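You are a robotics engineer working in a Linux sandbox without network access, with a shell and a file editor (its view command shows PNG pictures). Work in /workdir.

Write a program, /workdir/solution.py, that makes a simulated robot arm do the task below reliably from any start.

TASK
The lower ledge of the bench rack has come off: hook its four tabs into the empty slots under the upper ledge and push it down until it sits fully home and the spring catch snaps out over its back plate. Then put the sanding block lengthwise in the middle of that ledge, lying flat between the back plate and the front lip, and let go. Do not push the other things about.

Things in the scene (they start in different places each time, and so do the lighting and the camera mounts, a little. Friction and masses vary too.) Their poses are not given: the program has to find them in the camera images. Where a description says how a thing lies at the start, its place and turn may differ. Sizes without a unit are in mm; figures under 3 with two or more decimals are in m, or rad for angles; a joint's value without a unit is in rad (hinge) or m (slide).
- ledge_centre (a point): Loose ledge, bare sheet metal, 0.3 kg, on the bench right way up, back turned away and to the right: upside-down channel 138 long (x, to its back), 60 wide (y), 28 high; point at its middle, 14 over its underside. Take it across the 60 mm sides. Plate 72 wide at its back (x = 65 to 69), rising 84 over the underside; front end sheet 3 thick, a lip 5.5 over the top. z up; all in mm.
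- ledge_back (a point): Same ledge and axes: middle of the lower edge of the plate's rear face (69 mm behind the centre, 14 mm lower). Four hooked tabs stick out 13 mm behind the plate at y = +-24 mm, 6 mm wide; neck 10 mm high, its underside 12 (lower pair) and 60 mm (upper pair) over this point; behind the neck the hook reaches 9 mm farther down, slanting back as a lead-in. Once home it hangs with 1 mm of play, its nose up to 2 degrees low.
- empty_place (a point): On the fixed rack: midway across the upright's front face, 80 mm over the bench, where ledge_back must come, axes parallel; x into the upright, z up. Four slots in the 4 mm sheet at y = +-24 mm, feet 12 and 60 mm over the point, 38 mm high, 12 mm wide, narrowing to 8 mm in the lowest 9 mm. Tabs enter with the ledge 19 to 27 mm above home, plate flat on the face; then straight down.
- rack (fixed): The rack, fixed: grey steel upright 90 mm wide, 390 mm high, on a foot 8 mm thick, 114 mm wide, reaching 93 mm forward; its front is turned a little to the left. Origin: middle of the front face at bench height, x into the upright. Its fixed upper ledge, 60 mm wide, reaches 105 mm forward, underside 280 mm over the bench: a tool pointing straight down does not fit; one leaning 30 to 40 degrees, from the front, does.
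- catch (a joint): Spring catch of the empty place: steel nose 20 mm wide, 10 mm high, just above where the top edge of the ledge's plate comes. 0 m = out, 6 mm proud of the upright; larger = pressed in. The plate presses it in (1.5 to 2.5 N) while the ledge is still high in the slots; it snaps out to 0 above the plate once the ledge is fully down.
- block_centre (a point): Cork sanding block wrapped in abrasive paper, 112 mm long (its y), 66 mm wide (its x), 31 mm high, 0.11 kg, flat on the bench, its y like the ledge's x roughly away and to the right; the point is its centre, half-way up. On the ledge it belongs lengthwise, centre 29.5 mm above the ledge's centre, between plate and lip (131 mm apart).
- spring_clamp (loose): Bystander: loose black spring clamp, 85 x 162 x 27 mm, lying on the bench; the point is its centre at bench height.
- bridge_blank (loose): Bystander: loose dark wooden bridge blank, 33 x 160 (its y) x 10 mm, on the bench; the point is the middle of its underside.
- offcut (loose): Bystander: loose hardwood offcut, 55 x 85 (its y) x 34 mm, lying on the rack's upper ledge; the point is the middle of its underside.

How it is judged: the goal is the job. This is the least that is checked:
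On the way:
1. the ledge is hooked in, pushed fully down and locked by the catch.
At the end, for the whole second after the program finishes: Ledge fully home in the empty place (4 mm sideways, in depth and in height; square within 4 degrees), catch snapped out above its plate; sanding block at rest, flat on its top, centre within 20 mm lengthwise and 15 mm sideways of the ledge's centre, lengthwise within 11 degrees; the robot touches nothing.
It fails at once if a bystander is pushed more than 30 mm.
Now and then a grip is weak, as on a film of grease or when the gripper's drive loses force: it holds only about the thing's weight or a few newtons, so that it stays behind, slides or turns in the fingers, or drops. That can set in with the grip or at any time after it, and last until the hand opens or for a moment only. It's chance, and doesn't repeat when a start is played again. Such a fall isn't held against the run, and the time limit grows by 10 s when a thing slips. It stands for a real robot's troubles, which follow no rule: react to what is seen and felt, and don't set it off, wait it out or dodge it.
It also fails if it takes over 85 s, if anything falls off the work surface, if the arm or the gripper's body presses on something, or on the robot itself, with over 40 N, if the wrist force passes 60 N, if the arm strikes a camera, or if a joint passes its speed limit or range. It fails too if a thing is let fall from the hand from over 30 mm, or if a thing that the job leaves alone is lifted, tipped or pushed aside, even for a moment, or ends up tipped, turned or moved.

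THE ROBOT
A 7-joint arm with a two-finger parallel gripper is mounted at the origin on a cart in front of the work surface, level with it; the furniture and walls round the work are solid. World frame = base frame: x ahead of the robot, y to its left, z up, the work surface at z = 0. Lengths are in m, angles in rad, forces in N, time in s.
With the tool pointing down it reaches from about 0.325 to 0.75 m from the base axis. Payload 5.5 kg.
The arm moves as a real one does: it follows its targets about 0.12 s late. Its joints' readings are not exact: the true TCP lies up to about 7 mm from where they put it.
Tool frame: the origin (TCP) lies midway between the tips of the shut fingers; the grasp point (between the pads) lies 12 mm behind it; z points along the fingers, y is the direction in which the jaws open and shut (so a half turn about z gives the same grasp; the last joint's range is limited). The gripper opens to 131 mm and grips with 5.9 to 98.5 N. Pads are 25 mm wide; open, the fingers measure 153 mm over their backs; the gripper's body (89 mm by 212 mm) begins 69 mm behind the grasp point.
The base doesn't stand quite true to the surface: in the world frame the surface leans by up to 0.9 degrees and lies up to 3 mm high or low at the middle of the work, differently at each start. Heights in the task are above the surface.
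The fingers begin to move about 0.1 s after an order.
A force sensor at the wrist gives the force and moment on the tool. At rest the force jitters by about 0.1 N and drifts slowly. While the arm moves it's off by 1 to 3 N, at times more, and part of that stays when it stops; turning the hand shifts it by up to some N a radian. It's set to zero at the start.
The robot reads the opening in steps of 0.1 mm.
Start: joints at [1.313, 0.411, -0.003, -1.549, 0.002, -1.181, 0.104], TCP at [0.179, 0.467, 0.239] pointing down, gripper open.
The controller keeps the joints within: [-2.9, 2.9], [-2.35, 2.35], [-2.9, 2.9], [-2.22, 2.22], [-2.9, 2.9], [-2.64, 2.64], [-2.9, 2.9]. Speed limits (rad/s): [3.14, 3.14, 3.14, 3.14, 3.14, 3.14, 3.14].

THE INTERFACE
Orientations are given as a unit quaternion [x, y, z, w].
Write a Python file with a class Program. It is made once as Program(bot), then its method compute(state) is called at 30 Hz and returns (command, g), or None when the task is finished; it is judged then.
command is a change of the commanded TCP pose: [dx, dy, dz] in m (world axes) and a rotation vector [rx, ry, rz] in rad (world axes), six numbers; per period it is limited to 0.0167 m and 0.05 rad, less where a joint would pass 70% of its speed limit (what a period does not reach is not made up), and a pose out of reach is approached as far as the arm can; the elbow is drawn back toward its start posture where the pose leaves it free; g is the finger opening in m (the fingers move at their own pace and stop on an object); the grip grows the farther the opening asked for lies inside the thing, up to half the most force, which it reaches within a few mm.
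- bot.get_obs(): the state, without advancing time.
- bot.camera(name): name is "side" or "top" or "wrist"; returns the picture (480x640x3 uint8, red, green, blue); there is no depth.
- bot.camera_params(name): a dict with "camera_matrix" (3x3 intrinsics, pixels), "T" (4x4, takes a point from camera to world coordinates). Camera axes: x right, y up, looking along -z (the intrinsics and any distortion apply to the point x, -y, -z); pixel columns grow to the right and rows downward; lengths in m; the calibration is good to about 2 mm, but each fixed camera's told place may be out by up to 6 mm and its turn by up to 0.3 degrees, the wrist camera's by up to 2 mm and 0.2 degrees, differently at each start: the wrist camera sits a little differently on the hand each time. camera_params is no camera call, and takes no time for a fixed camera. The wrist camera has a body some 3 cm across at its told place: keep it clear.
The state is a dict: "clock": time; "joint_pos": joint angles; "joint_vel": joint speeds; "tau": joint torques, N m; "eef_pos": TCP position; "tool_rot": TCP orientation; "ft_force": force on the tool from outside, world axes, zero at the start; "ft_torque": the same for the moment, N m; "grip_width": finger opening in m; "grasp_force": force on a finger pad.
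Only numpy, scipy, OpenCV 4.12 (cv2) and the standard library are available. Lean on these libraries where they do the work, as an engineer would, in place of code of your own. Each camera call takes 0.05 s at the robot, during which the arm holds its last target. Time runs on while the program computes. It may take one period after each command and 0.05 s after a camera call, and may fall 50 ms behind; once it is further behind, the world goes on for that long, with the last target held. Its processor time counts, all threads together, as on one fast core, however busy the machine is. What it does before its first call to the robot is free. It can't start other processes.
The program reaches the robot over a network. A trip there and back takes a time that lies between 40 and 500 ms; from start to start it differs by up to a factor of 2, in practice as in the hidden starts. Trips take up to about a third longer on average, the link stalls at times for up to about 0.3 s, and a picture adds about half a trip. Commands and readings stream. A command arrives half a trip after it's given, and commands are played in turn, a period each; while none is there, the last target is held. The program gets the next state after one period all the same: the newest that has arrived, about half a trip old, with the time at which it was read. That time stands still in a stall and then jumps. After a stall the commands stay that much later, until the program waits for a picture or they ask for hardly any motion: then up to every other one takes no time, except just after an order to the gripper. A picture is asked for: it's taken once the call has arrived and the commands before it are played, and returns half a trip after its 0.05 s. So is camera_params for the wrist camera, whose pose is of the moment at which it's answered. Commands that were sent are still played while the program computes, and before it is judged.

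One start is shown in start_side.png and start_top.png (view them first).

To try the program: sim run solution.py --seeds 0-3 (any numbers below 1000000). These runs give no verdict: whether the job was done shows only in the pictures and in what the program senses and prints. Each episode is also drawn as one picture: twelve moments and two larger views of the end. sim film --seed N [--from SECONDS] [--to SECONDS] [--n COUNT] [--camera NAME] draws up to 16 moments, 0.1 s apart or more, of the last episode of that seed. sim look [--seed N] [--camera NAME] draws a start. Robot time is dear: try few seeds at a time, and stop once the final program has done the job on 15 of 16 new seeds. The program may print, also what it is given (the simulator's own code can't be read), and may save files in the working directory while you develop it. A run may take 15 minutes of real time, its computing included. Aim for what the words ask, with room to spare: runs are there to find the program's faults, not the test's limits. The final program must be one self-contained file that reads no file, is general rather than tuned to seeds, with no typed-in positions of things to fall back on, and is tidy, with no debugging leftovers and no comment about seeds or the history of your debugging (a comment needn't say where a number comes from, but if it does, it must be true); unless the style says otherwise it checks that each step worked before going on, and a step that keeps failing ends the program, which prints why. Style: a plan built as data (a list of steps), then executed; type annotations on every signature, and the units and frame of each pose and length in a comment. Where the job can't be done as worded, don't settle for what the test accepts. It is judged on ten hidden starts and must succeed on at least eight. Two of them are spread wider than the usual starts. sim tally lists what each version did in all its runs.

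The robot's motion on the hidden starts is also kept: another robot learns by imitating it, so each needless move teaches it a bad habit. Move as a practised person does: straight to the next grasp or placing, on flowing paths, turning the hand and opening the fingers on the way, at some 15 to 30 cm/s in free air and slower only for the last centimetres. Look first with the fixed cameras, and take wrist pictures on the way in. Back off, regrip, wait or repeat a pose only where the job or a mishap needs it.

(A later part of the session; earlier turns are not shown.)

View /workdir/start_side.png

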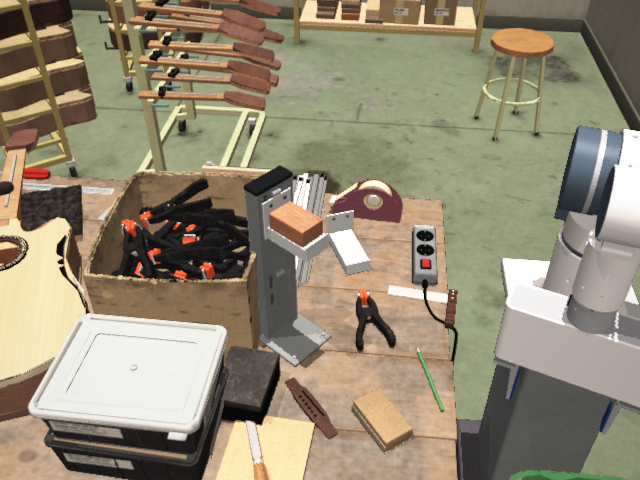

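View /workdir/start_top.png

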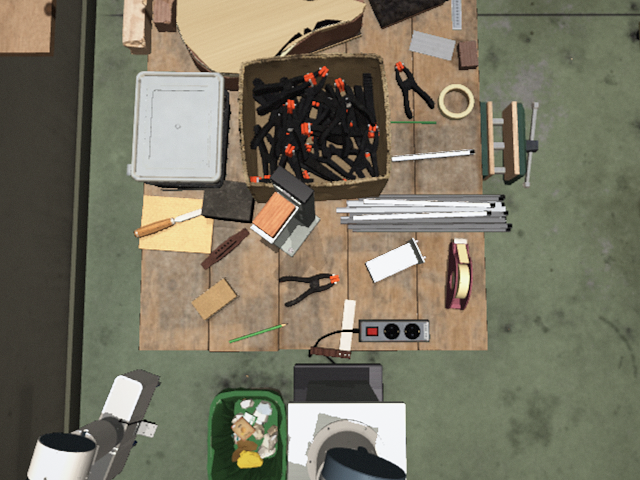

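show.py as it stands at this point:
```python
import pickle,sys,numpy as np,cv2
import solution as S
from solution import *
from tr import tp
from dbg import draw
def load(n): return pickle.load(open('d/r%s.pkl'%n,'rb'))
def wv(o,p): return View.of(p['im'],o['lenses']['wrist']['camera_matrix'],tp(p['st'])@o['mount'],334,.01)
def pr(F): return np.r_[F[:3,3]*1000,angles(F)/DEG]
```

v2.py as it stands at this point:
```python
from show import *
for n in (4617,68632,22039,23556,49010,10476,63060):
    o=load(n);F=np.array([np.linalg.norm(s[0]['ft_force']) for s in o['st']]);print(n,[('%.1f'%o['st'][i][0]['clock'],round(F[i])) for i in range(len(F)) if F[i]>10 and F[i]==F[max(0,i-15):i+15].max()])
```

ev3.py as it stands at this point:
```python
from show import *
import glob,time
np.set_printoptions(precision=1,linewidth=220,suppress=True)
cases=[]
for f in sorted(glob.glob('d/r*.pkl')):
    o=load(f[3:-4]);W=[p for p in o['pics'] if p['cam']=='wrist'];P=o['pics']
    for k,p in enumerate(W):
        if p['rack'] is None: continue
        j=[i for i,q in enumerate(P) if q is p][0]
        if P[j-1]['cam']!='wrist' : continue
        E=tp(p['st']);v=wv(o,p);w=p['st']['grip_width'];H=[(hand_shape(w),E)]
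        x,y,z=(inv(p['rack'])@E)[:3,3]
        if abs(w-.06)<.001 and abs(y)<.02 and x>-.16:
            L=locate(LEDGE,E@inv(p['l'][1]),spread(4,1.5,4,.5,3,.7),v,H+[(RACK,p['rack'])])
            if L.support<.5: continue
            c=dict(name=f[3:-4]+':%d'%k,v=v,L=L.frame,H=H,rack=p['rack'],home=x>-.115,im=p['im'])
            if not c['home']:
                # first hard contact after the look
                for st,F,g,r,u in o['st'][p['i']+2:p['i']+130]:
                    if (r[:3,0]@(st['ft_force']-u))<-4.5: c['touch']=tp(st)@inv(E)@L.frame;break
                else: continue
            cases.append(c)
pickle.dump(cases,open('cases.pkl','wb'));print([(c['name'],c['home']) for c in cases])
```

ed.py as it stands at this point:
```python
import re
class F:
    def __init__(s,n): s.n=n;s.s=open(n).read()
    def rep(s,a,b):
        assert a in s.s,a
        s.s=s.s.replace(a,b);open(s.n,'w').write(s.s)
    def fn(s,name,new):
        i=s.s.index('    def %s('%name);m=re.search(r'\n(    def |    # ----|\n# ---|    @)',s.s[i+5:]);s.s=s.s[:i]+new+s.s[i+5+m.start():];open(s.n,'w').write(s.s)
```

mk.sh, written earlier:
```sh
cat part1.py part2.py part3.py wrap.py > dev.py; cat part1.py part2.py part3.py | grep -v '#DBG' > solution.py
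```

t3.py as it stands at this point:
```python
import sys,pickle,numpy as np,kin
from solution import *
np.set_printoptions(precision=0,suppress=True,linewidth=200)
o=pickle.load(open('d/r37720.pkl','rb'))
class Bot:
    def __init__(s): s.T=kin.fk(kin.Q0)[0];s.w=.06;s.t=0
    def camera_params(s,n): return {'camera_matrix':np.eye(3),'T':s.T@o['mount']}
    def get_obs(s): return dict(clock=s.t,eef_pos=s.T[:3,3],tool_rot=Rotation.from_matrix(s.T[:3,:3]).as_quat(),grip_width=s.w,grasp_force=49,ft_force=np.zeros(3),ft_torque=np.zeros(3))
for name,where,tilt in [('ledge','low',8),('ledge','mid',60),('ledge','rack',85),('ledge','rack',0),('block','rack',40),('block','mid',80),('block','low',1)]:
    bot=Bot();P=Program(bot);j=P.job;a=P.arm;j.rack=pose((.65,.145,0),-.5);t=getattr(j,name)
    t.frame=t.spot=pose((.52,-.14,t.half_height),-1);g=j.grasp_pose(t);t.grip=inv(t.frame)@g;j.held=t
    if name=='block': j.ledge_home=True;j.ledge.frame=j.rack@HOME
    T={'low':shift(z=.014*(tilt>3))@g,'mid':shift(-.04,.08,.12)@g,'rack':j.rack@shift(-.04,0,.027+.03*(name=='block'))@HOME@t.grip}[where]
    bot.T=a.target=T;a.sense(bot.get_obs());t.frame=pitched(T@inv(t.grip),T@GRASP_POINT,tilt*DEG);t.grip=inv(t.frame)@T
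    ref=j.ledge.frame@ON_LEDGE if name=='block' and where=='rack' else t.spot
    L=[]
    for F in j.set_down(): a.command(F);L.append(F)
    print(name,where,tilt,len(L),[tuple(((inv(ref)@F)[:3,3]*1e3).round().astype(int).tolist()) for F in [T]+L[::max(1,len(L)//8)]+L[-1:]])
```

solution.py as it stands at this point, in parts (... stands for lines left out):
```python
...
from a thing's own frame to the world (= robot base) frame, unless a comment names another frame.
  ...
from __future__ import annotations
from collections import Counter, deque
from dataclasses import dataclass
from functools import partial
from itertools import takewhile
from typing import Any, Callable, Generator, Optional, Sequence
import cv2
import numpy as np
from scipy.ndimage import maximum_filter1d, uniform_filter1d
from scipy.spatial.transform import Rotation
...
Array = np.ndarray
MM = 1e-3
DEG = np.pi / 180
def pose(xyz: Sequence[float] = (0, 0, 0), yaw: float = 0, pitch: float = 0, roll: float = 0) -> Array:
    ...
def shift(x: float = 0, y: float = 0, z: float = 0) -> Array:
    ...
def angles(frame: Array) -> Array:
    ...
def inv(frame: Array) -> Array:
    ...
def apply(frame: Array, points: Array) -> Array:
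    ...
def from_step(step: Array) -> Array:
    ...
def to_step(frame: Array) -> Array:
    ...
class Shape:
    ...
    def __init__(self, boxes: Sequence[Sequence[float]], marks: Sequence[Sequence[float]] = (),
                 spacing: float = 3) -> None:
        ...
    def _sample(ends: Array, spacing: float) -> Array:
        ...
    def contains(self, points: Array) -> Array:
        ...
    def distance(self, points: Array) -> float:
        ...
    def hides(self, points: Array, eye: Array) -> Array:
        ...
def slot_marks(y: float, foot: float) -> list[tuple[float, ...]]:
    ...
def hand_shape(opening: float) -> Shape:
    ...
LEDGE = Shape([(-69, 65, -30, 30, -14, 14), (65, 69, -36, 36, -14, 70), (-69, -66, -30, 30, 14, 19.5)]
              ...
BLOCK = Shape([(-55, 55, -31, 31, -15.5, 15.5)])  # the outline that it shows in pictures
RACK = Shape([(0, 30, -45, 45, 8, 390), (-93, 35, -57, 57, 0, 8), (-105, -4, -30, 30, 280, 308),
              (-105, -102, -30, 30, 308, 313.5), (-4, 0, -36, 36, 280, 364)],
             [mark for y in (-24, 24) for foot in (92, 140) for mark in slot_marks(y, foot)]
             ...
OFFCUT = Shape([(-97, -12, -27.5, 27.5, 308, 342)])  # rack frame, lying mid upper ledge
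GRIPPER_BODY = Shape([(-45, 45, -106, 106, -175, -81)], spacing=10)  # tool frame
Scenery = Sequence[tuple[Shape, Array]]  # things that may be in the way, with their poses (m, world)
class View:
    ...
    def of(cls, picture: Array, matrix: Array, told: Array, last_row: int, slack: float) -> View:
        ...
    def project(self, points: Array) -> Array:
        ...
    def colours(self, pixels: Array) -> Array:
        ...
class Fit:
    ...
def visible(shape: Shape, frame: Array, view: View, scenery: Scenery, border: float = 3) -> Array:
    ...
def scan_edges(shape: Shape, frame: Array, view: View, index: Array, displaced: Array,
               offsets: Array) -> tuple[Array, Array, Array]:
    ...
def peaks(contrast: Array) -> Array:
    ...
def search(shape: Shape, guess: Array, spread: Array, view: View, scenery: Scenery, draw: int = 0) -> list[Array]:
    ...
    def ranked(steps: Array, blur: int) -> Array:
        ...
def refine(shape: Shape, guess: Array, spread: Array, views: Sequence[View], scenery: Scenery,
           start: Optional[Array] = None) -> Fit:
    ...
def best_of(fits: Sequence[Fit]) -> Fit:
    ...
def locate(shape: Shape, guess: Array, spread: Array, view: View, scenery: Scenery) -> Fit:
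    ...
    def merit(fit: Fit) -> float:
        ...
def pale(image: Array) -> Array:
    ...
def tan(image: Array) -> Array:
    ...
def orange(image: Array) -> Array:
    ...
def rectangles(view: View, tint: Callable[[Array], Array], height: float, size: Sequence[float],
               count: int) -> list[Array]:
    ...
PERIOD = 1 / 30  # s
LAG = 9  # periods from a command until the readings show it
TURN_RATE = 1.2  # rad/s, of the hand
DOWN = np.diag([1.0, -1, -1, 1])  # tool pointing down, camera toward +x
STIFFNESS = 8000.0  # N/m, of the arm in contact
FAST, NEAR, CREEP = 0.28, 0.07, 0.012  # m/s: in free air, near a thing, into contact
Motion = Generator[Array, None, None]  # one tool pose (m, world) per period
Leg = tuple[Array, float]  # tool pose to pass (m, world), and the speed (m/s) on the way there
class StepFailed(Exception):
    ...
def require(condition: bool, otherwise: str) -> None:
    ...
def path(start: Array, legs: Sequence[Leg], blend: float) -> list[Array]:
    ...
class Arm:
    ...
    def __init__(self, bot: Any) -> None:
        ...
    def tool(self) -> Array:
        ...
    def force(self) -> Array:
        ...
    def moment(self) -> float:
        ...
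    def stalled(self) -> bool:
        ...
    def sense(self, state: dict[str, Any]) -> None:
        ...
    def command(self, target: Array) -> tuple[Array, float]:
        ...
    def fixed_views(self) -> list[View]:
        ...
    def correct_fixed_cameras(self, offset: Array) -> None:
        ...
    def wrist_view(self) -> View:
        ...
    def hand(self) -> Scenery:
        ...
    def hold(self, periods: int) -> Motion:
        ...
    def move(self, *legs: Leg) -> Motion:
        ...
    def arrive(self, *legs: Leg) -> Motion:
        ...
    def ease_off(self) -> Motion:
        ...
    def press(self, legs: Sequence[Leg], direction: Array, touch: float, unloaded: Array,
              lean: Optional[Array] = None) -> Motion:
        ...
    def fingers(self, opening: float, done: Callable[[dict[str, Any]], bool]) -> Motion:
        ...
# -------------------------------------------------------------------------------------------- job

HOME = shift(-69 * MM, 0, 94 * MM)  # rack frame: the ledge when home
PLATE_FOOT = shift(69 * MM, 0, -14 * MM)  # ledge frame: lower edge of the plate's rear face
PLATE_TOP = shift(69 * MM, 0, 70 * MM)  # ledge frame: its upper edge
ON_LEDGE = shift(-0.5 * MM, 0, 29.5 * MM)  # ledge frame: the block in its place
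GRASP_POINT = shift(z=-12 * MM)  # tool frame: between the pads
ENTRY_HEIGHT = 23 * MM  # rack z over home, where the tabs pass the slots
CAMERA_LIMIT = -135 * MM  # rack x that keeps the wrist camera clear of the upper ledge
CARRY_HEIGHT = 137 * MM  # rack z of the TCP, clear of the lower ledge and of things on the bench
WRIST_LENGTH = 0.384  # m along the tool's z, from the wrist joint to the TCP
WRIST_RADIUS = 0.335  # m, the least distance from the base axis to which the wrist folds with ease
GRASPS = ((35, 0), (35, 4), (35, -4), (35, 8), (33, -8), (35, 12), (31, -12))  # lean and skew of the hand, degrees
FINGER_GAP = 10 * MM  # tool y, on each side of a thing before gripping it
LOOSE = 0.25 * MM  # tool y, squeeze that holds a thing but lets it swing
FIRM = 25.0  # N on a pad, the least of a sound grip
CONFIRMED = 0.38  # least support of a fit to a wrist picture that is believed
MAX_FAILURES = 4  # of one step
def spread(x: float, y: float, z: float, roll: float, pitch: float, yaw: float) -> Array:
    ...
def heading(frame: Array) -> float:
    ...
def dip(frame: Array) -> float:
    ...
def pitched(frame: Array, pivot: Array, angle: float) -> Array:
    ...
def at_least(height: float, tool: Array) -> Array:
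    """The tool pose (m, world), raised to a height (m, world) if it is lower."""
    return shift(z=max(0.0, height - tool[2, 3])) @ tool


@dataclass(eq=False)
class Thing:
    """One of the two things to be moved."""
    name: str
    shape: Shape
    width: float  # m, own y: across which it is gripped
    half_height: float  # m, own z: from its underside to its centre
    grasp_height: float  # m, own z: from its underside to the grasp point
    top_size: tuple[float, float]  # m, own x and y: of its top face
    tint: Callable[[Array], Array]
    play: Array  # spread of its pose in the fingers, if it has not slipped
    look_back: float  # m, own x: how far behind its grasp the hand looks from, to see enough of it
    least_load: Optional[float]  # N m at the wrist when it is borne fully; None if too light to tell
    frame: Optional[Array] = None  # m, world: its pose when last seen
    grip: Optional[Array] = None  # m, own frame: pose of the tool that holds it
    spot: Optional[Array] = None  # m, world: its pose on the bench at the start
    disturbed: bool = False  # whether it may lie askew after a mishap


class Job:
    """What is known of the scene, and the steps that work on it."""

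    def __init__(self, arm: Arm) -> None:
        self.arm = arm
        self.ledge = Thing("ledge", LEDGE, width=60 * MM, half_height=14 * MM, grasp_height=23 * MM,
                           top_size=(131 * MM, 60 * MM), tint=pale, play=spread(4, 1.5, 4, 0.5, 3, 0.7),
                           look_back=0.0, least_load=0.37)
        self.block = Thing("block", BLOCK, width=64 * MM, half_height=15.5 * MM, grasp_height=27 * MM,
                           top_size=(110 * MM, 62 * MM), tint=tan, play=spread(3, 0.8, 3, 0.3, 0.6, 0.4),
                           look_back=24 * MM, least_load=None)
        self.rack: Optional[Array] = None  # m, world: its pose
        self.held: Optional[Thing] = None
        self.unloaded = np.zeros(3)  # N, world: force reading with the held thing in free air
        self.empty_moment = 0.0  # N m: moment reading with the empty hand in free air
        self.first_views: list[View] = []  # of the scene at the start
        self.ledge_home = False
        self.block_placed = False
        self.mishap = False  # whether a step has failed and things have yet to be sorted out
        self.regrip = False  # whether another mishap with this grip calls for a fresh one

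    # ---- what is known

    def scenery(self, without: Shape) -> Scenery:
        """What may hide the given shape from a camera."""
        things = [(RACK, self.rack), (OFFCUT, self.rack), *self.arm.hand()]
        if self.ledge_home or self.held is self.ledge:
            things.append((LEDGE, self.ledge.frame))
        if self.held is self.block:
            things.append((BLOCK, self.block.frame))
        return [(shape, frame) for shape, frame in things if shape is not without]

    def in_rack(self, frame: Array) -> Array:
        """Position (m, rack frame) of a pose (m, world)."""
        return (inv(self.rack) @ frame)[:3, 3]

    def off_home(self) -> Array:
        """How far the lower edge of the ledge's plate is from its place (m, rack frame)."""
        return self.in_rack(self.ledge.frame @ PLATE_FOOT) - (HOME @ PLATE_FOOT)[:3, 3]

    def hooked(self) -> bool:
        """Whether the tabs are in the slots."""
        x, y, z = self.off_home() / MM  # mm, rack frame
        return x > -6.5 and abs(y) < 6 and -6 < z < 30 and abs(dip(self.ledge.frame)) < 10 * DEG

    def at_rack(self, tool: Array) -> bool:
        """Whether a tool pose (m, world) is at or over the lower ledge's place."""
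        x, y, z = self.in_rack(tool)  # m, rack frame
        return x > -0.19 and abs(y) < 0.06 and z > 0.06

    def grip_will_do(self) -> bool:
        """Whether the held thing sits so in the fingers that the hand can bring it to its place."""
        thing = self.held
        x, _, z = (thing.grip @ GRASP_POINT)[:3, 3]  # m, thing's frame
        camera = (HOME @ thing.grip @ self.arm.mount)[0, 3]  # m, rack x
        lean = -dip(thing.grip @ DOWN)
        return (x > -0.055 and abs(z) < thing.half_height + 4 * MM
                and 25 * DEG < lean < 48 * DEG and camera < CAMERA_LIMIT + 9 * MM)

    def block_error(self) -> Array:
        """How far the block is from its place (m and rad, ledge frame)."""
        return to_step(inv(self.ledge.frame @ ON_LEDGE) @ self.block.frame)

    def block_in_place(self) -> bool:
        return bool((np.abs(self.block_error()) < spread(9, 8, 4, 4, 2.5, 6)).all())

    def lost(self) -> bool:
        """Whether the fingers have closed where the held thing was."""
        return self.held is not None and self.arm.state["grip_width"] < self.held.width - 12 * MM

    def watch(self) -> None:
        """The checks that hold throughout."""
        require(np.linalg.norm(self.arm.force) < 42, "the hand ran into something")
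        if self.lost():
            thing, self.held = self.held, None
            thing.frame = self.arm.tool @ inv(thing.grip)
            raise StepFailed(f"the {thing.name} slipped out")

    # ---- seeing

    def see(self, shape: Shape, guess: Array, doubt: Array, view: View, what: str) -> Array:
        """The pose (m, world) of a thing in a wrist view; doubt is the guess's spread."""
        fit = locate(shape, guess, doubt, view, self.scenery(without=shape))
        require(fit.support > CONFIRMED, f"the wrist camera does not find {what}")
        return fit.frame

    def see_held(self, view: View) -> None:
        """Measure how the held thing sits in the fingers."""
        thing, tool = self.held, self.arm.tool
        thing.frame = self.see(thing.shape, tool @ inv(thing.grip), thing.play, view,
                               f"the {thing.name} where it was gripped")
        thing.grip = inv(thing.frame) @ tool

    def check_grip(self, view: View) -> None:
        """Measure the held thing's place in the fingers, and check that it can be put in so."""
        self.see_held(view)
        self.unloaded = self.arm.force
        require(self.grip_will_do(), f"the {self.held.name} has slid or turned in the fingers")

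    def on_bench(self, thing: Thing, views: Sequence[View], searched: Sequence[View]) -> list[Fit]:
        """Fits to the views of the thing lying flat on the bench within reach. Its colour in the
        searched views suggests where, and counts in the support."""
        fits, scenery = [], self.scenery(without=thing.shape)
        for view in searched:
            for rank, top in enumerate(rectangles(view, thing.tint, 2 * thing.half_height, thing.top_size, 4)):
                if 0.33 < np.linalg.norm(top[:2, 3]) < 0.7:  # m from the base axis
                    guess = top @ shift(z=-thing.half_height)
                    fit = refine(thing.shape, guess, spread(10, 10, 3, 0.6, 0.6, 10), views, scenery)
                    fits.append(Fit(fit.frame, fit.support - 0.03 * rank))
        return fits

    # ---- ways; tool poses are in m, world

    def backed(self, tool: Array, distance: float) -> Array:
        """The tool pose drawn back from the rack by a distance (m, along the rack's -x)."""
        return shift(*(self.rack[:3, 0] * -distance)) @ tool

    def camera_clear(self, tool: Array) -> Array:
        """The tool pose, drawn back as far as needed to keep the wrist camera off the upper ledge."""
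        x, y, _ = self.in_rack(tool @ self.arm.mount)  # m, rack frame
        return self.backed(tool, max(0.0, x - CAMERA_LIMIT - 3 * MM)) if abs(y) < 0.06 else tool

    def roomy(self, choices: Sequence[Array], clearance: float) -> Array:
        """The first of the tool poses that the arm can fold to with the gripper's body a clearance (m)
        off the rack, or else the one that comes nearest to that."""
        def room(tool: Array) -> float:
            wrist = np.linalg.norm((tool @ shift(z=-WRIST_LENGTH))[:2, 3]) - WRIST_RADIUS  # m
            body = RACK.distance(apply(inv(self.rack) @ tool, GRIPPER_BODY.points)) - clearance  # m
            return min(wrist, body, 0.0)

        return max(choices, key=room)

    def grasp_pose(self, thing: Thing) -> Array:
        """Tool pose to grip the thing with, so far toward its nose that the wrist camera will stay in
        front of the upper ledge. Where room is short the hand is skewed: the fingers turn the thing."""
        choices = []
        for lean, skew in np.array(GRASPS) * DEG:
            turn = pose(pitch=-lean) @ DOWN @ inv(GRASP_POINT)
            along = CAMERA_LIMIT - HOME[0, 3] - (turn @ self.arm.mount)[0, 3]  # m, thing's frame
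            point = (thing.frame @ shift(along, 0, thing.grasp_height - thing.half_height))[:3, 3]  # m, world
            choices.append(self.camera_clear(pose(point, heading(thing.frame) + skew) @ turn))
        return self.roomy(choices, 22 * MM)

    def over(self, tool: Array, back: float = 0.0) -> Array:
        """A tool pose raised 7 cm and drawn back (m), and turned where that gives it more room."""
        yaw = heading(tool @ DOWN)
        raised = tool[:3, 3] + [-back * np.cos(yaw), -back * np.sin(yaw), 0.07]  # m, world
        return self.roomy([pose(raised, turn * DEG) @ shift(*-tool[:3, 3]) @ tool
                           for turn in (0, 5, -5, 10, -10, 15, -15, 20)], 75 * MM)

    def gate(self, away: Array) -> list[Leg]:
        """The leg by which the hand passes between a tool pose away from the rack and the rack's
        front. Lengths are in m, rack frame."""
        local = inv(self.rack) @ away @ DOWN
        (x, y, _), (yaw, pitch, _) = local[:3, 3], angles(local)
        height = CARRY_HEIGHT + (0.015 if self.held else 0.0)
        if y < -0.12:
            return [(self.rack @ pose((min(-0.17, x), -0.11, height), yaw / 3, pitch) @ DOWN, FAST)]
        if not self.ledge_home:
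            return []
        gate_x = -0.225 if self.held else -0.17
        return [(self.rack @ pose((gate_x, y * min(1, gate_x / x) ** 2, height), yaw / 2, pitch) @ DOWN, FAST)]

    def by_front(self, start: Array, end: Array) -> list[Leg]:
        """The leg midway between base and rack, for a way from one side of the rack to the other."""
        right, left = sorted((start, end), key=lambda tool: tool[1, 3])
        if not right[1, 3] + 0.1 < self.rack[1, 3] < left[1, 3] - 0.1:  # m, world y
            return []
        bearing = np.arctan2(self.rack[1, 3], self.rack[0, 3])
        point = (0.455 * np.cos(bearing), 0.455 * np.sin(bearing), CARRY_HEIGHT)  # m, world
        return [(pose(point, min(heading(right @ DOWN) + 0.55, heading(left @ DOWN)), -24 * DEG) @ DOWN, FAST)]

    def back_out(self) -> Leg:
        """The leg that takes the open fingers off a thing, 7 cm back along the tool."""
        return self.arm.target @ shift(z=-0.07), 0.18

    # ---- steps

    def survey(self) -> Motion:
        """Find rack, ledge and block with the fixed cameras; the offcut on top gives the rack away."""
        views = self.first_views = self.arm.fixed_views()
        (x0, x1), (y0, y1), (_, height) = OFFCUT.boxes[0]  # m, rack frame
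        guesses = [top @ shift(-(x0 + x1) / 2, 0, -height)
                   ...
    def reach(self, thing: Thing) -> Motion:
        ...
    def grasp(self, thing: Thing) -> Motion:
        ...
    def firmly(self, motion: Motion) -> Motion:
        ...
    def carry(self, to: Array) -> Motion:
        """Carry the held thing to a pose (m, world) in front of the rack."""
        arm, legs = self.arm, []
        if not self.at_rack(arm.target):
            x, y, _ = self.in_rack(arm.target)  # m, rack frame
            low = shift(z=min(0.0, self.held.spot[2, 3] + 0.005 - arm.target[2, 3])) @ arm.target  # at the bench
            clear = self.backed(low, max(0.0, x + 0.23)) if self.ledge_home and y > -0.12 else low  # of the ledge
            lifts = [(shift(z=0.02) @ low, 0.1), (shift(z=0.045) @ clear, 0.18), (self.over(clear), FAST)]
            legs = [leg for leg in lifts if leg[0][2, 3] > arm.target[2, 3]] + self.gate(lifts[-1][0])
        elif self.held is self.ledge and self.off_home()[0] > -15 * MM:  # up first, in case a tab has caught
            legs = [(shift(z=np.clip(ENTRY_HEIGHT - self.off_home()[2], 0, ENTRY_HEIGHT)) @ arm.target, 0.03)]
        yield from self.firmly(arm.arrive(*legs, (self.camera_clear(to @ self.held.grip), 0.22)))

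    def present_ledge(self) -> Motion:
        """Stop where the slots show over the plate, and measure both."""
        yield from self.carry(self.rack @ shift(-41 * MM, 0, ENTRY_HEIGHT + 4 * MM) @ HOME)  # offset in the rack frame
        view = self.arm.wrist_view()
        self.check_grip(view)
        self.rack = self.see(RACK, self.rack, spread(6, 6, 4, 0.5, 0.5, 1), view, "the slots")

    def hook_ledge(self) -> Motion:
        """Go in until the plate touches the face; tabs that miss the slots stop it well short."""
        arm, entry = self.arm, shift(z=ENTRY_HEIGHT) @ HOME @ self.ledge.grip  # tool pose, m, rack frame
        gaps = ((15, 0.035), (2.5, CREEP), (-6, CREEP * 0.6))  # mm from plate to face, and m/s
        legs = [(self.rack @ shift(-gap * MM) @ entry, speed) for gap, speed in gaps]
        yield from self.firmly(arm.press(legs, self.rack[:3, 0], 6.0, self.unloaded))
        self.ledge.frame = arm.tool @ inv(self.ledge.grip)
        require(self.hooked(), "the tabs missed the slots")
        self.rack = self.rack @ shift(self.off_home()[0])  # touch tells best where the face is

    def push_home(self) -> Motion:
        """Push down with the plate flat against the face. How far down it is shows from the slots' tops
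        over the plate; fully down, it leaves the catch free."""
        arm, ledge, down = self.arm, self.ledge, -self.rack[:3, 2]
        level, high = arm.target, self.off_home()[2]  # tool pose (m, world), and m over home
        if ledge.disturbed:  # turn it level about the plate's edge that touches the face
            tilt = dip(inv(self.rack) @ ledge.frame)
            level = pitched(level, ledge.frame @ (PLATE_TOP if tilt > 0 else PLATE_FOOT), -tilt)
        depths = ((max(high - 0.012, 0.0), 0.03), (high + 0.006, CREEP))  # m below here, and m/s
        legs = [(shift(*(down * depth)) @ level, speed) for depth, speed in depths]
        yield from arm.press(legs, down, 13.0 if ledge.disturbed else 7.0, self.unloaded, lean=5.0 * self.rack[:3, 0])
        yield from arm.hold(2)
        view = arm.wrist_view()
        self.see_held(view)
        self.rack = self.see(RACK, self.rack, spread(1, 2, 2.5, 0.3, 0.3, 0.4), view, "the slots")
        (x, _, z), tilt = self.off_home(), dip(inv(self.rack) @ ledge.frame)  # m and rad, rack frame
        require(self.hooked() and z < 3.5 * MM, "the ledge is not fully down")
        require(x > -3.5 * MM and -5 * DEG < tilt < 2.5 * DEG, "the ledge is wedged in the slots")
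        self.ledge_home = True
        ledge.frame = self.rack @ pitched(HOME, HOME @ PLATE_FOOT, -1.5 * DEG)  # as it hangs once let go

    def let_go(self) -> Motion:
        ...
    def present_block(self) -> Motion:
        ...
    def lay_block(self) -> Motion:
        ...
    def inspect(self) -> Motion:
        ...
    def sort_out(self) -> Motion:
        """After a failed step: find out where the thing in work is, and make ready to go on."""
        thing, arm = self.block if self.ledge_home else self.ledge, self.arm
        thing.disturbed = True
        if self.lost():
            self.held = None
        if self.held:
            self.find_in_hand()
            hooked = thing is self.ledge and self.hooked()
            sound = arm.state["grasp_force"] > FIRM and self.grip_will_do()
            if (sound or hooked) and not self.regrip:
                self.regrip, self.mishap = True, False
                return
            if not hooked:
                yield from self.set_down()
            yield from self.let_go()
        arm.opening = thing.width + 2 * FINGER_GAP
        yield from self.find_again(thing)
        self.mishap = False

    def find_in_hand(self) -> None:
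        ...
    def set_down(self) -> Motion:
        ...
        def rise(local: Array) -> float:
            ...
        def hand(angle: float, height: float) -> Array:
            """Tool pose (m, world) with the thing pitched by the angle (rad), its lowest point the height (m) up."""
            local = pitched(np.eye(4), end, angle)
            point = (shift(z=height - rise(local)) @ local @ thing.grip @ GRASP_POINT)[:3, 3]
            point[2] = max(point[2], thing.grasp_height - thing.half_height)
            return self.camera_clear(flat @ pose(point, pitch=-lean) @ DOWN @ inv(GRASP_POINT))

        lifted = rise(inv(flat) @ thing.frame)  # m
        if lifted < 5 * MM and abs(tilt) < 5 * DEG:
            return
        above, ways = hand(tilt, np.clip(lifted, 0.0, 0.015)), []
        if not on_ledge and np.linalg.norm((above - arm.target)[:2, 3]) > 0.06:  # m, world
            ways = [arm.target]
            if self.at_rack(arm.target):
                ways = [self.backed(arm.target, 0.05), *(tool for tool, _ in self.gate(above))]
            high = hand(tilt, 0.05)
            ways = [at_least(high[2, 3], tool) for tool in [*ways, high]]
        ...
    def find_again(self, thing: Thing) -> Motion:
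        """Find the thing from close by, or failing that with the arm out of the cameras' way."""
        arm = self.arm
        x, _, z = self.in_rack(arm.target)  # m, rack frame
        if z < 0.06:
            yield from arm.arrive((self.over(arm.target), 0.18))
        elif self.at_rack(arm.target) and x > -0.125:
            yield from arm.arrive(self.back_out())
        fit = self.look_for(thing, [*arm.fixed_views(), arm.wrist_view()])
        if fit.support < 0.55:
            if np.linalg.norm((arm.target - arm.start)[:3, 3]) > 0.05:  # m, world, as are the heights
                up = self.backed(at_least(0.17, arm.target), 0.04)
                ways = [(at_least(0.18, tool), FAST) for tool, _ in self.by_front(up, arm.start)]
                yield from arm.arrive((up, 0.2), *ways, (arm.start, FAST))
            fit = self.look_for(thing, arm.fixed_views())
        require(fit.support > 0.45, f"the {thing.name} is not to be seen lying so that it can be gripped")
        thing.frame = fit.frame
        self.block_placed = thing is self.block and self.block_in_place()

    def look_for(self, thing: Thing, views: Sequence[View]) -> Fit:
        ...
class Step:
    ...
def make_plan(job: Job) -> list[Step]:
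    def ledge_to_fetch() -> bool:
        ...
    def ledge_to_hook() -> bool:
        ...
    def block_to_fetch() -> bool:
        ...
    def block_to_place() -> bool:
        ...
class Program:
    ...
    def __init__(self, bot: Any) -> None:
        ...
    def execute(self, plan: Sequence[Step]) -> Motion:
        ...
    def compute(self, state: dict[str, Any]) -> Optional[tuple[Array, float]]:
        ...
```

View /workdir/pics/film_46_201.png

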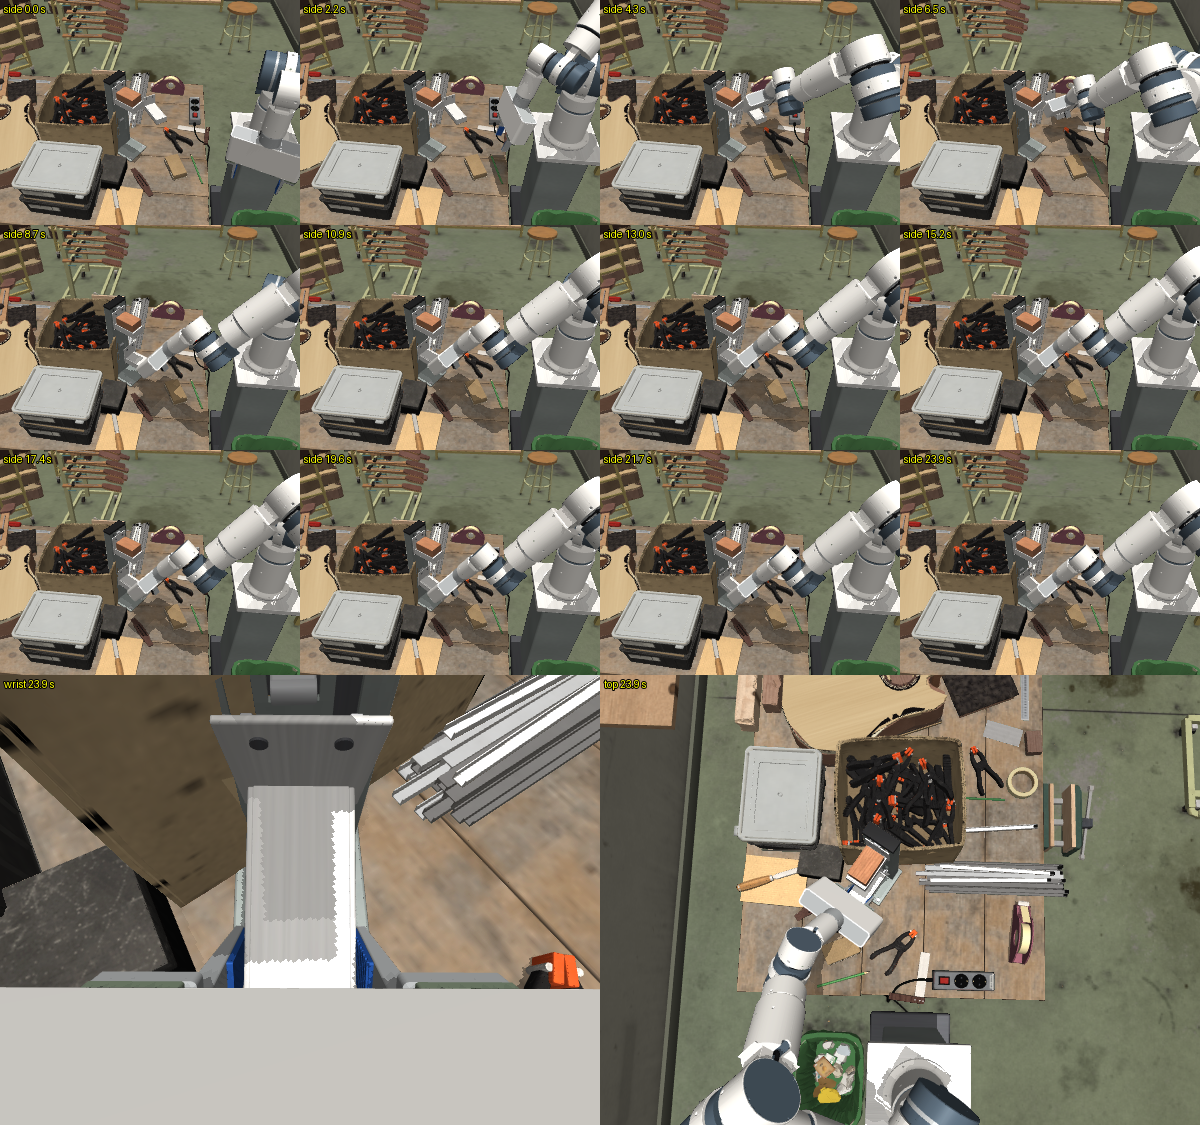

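```bash
cd /workdir && cat > v2.py <<'E'
from show import *
np.set_printoptions(precision=1,linewidth=200,suppress=True)
o=load('97432');W=[p for p in o['pics'] if p['cam']=='wrist'];ims=[]
B=RACK.boxes/MM
R0=o['st'][W[1]['i']+2][3]
for p in W[1:]:
    E=tp(p['st']);v=wv(o,p);H=[(hand_shape(.06),E)];G=W[2]['l'][1]
    L=best_of([locate(LEDGE,pitched(E@inv(G),E@GRASP_POINT,a*DEG),spread(4,1.5,4,.5,3,.7),v,H) for a in (0,-6,-12)])
    R=locate(RACK,R0,spread(6,6,4,.5,.5,1),v,H+[(LEDGE,L.frame)])
    print('%.2f %.2f'%(L.support,R.support),'rack',pr(inv(R0)@R.frame),'foot',(inv(R.frame)@L.frame@PLATE_FOOT-HOME@PLATE_FOOT)[:3,3]*1e3,'top',(inv(R.frame)@L.frame@PLATE_TOP-HOME@PLATE_TOP)[:3,3]*1e3,angles(inv(R.frame)@L.frame)/DEG)
    im=cv2.resize(p['im'][:340,170:470,::-1],None,fx=2,fy=2,interpolation=cv2.INTER_CUBIC);im=(255*(im/255.)**.6).astype(np.uint8)
    for sh,F,sc,c in((RACK,R.frame,H+[(LEDGE,L.frame)],(0,255,0)),(LEDGE,L.frame,H,(0,0,255))):
        for q in v.project(apply(F,sh.points[visible(sh,F,v,sc)])): cv2.circle(im,(int((q[0]-170+.5)*2),int((q[1]+.5)*2)),1,c,-1)
    ims.append(im)
cv2.imwrite('v.png',np.hstack(ims))
E
python v2.py; sim film --seed 201 --from 14.5 --to 22 --n 16 --camera wrist
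```

View /workdir/v.png

```text
0.83 0.62 rack [ 0.3 -0.2 -0.1 -0.2 -0.  -0.1] foot [-42.4  -3.4  25.8] top [-41.8  -3.7  25.8] [1.9 0.4 0.3]
0.83 0.47 rack [ 2.3 -2.1 -5.9  0.2 -0.2 -0.2] foot [-4.6 -2.3 28.5] top [-6.2 -2.1 28.5] [-0.8 -1.1 -0.1]
0.74 0.44 rack [-11.    3.3 -11.6  -1.1  -0.3  -0. ] foot [11.9 -6.6 24.4] top [-8.8 -7.1 21.8] [ -0.2 -14.3   0.4]
picture: /workdir/pics/part_6_201.png
```

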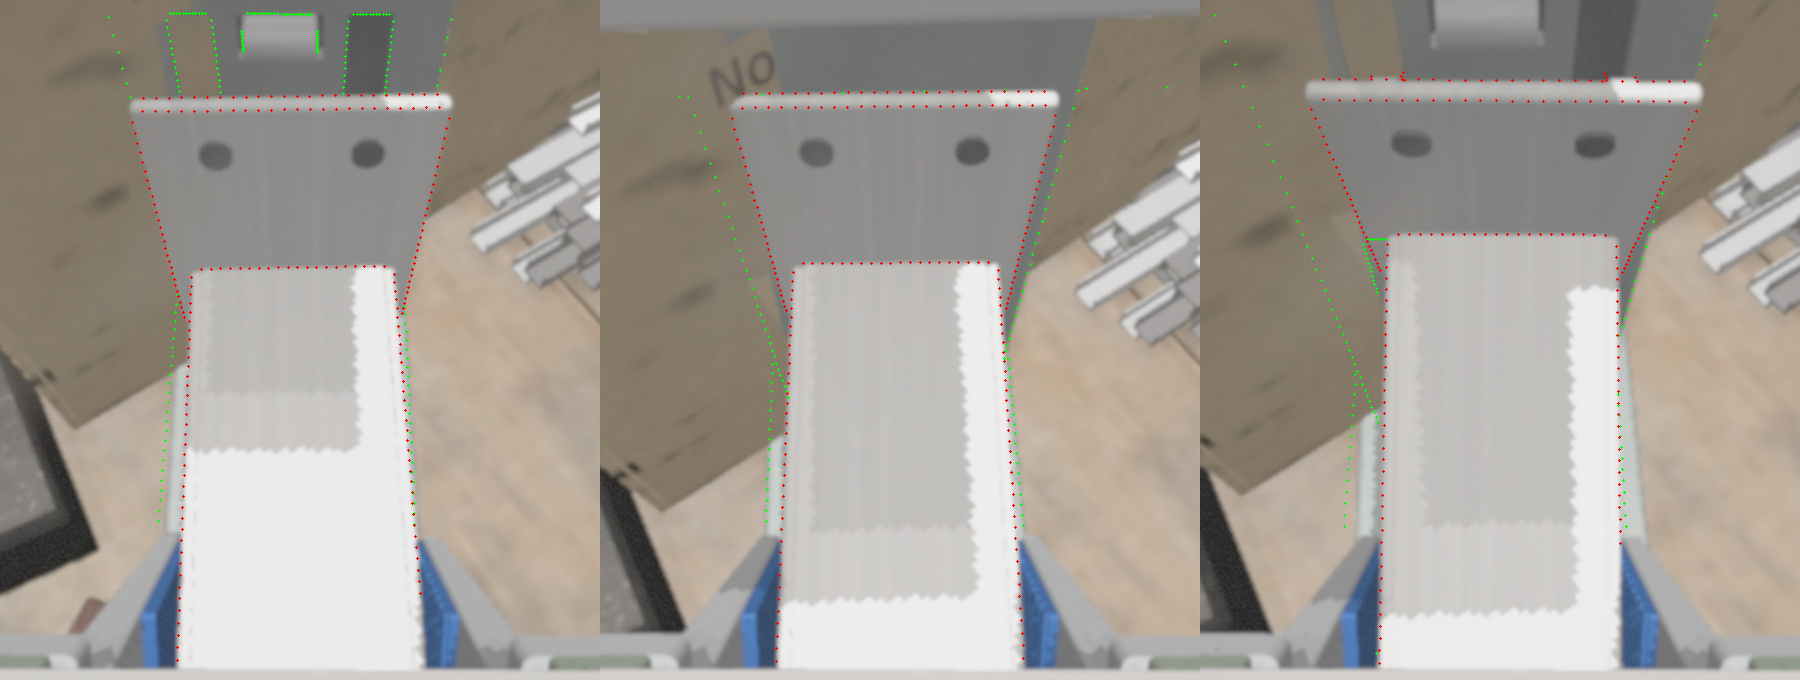

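```bash
cd /workdir && python ev3.py >/dev/null; cat > ev9.py <<'E'
from show import *
np.set_printoptions(precision=1,linewidth=220,suppress=True)
C=pickle.load(open('cases.pkl','rb'))
for a,b in zip(C,C[1:]):
    if not a['home'] and b['home'] and a['name'].split(':')[0]==b['name'].split(':')[0]:
        r=locate(RACK,a['rack'],spread(6,6,4,.5,.5,1),a['v'],a['H']+[(LEDGE,a['L'])]).frame
        off=lambda L:(inv(r)@L@PLATE_FOOT-HOME@PLATE_FOOT)[:3,3]*1e3
        print('%-9s'%a['name'],'touch',off(a['touch']),'home in the stand-off frame',off(b['L']),'pitch %.1f %.1f'%(dip(inv(r)@a['touch'])/DEG,dip(inv(r)@b['L'])/DEG))
E
python ev9.py
```

```text
10476:1   touch [-1.7  0.8 23.1] home in the stand-off frame [-1.2 -1.4  0.2] pitch 0.1 -1.9
2043:1    touch [-2.2 -0.9 21.9] home in the stand-off frame [-1.3  0.7  2.9] pitch 0.0 -1.5
2043:8    touch [-5.8 -0.7 22.2] home in the stand-off frame [-2.4 -0.7  7. ] pitch -0.0 -2.8
22039:1   touch [-3.7  0.6 21.8] home in the stand-off frame [-2.1 -1.1  1.1] pitch 0.3 -0.2
23556:2   touch [-0.5  0.7 21.1] home in the stand-off frame [-0.9 -0.7  3. ] pitch 0.2 -2.8
28937:1   touch [-1.  -0.5 21.5] home in the stand-off frame [ 0.7 -1.2 -2.2] pitch 0.1 -0.7
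37720:1   touch [ 0.3 -0.1 22.8] home in the stand-off frame [0.3 0.1 2.8] pitch -0.0 -1.2
4617:1    touch [-0.5  0.2 22.6] home in the stand-off frame [-0.9  1.9  3.1] pitch -0.1 -1.2
49010:8   touch [ 0.1 -1.5 21. ] home in the stand-off frame [ 0.9 -0.7 -0.7] pitch 0.1 -1.8
63060:1   touch [ 0.2  0.1 21.5] home in the stand-off frame [-0.3 -1.8  1.5] pitch 0.1 -2.4
68632:1   touch [-0.4 -1.  22.2] home in the stand-off frame [-1.  -2.1  1.8] pitch -0.1 -2.1
70734:1   touch [-1.9 -0.6 23.5] home in the stand-off frame [-2.3 -0.   2.7] pitch -0.0 -0.4
72005:1   touch [-0.1  0.2 22.9] home in the stand-off frame [-0.1 -0.   4.6] pitch -0.1 -1.4
74181:1   touch [-1.4  0.1 23. ] home in the stand-off frame [ 0.4 -0.8 -2.2] pitch 0.1 -1.4
85548:4   touch [-0.5  0.2 22.7] home in the stand-off frame [-0.9  0.6  8.2] pitch -0.1 -1.4
97432:1   touch [-7.4 -0.2 22.7] home in the stand-off frame [-2.8 -4.  22.8] pitch 0.1 -1.0
```

```bash
cd /workdir && python - <<'E'
from ed import F
f=F('part3.py')
f.rep("ENTRY_HEIGHT = 23 * MM","ENTRY_HEIGHT = 24 * MM")
f.rep("ENTRY_HEIGHT + 4 * MM","ENTRY_HEIGHT + 3 * MM")
f.rep('''    def hooked(self) -> bool:
        """Whether the tabs are in the slots."""
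        x, y, z = self.off_home() / MM  # mm, rack frame
        return x > -6.5 and abs(y) < 6 and -6 < z < 30 and abs(dip(self.ledge.frame)) < 10 * DEG
''','''    def tilt(self) -> float:
        """Pitch of the ledge (rad, rack frame), negative with its nose low."""
        return dip(inv(self.rack) @ self.ledge.frame)

    def hooked(self) -> bool:
        """Whether the tabs are in the slots."""
        x, y, z = self.off_home() / MM  # mm, rack frame
        return x > -6.5 and abs(y) < 6 and -6 < z < 31 and abs(self.tilt()) < 10 * DEG
''')
f.rep('''    # ---- steps
''','''    def unhook(self) -> list[Leg]:
        """The leg that lifts the held ledge to the entry height, where a tab may have caught."""
        x, _, z = self.off_home()  # m, rack frame
        if self.held is not self.ledge or x < -15 * MM:
            return []
        return [(shift(z=np.clip(ENTRY_HEIGHT - z, 0, ENTRY_HEIGHT)) @ self.arm.target, 0.03)]

    # ---- steps
''')
f.rep('''        arm, legs = self.arm, []
        if not self.at_rack(arm.target):
''','''        arm = self.arm
        if self.at_rack(arm.target):
            legs = self.unhook()
        else:
''')
f.rep('''        elif self.held is self.ledge and self.off_home()[0] > -15 * MM:  # up first, in case a tab has caught
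            legs = [(shift(z=np.clip(ENTRY_HEIGHT - self.off_home()[2], 0, ENTRY_HEIGHT)) @ arm.target, 0.03)]
''','')
f.rep("tabs that miss the slots stop it","tabs that miss the slots or are blocked stop it")
f.rep('"the tabs missed the slots")','"the tabs missed the slots, or something blocks them")')
f.rep("self.rack @ shift(self.off_home()[0])  # touch tells best where the face is","self.rack @ shift(max(self.off_home()[0], -3 * MM))  # touch tells best where the face is")
f.rep('''            tilt = dip(inv(self.rack) @ ledge.frame)
            level = pitched(level, ledge.frame @ (PLATE_TOP if tilt > 0 else PLATE_FOOT), -tilt)
''','''            level = pitched(level, ledge.frame @ (PLATE_TOP if self.tilt() > 0 else PLATE_FOOT), -self.tilt())
''')
f.rep('''        (x, _, z), tilt = self.off_home(), dip(inv(self.rack) @ ledge.frame)  # m and rad, rack frame
''','''        x, _, z = self.off_home()  # m, rack frame
''')
f.rep("-5 * DEG < tilt < 2.5 * DEG","MOST_SAG < self.tilt() < 2.5 * DEG")
f.rep("CAMERA_LIMIT = -135","MOST_SAG = -5 * DEG  # rack frame: a ledge pitched lower than this is not held by its upper tabs\nCAMERA_LIMIT = -135")
f.rep('''            hooked = thing is self.ledge and self.hooked()
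            sound = arm.state["grasp_force"] > FIRM and self.grip_will_do()
            if (sound or hooked) and not self.regrip:
''','''            hooked, firm = thing is self.ledge and self.hooked(), arm.state["grasp_force"] > FIRM
            if (hooked or (firm and self.grip_will_do())) and not self.regrip:
''')
f.rep('''            if not hooked:
                yield from self.set_down()
''','''            if not hooked or (firm and self.tilt() < MOST_SAG):
                yield from self.set_down()
''')
f.rep('''            if self.at_rack(arm.target):
                ways = [self.backed''','''            if self.at_rack(arm.target):
                for leg in self.unhook():
                    yield from arm.move(leg)
                ways = [self.backed''')
E
sh mk.sh; awk 'length>120{print FILENAME": "FNR}' solution.py; python -m pyflakes solution.py; sed -i 's/^    t.frame=t.spot/    j.ledge.frame=j.rack@HOME;t.frame=t.spot/' t3.py; python t3.py | cut -c1-150; sim run solution.py --seeds 300-307 2>&1 | grep -v drawn
```

```text
ledge low 8 46 [(-22, 0, 13), (-23, 0, 13), (-24, 0, 13), (-26, 0, 13), (-26, 0, 13), (-26, 0, 11), (-25, 0, 6), (-23, 0, 0), (-22, 0, -1), (-22, 0, -
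ledge mid 60 96 [(-111, 10, 119), (-111, 10, 119), (-98, 7, 97), (-74, 2, 56), (-62, 0, 37), (-62, 0, 31), (-50, 0, 20), (-29, 0, 7), (-23, 0, -1), (-
ledge rack 85 154 [(-285, 200, 106), (-285, 200, 106), (-312, 152, 115), (-240, 74, 128), (-143, 28, 91), (-82, 0, 41), (-82, 0, 28), (-56, 0, 21), (-
ledge rack 0 129 [(-285, 200, 106), (-285, 200, 106), (-319, 165, 110), (-268, 92, 134), (-186, 57, 109), (-100, 27, 77), (-25, 1, 42), (-22, 0, 14), 
block rack 40 65 [(-62, 0, 29), (-62, 0, 29), (-53, 0, 28), (-46, 0, 27), (-46, 0, 25), (-45, 0, 16), (-34, 0, 9), (-24, 0, 3), (-22, 0, 2), (-22, 0, 
block mid 80 101 [(-111, 10, 122), (-111, 10, 122), (-102, 7, 98), (-84, 3, 53), (-71, 0, 20), (-70, 0, 17), (-65, 0, 8), (-39, 0, 10), (-24, 0, 3), (
block low 1 0 [(-22, 0, 2)]
seed 300: ran (37.72 s, 2.62 s of it while the program computed)
  peaks (forces smoothed over 0.04 s; joint_speed as a share of its limit): {'wrist_N': 16.43, 'joint_speed': 0.32}
  printed:
    Could not bring the ledge before the slots: the grip on the ledge has gone weak.
    Could not bring the ledge before the slots: the grip on the ledge has gone weak.
    Done: the ledge is home; the block is 1 mm along and 0 mm across from its middle.
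seed 301: ran (25.2 s, 0.55 s of it while the program computed)
  peaks (forces smoothed over 0.04 s; joint_speed as a share of its limit): {'wrist_N': 18.43, 'joint_speed': 0.4}
  printed:
    Done: the ledge is home; the block is 1 mm along and 1 mm across from its middle.
seed 302: ran (26.72 s, 0.54 s of it while the program computed)
  peaks (forces smoothed over 0.04 s; joint_speed as a share of its limit): {'wrist_N': 21.11, 'joint_speed': 0.42}
  printed:
    Done: the ledge is home; the block is 1 mm along and 1 mm across from its middle.
seed 303: ran (24.57 s, 0.53 s of it while the program computed)
  peaks (forces smoothed over 0.04 s; joint_speed as a share of its limit): {'wrist_N': 14.07, 'joint_speed': 0.39}
  printed:
    Done: the ledge is home; the block is 1 mm along and 2 mm across from its middle.
seed 304: ran (24.78 s, 0.62 s of it while the program computed)
  peaks (forces smoothed over 0.04 s; joint_speed as a share of its limit): {'wrist_N': 15.99, 'joint_speed': 0.4}
  printed:
    Done: the ledge is home; the block is 0 mm along and 0 mm across from its middle.
seed 305: ran (27.36 s, 0.97 s of it while the program computed)
  peaks (forces smoothed over 0.04 s; joint_speed as a share of its limit): {'wrist_N': 21.65, 'joint_speed': 0.41}
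  printed:
    Could not push the ledge home: the ledge is not fully down.
    Done: the ledge is home; the block is 2 mm along and 0 mm across from its middle.
seed 306: ran (25.46 s, 0.48 s of it while the program computed)
  peaks (forces smoothed over 0.04 s; joint_speed as a share of its limit): {'wrist_N': 19.2, 'joint_speed': 0.41}
  printed:
    Done: the ledge is home; the block is 1 mm along and 1 mm across from its middle.
seed 307: ran (68.59 s, 3.38 s of it while the program computed)
  peaks (forces smoothed over 0.04 s; joint_speed as a share of its limit): {'wrist_N': 24.08, 'joint_speed': 0.36}
  printed:
    Could not push the ledge home: the ledge is not fully down.
    Could not push the ledge home: the ledge is not fully down.
    Could not bring the ledge before the slots: the wrist camera does not find the ledge where it was gripped.
    Done: the ledge is home; the block is 0 mm along and 1 mm across from its middle.
8 run
```

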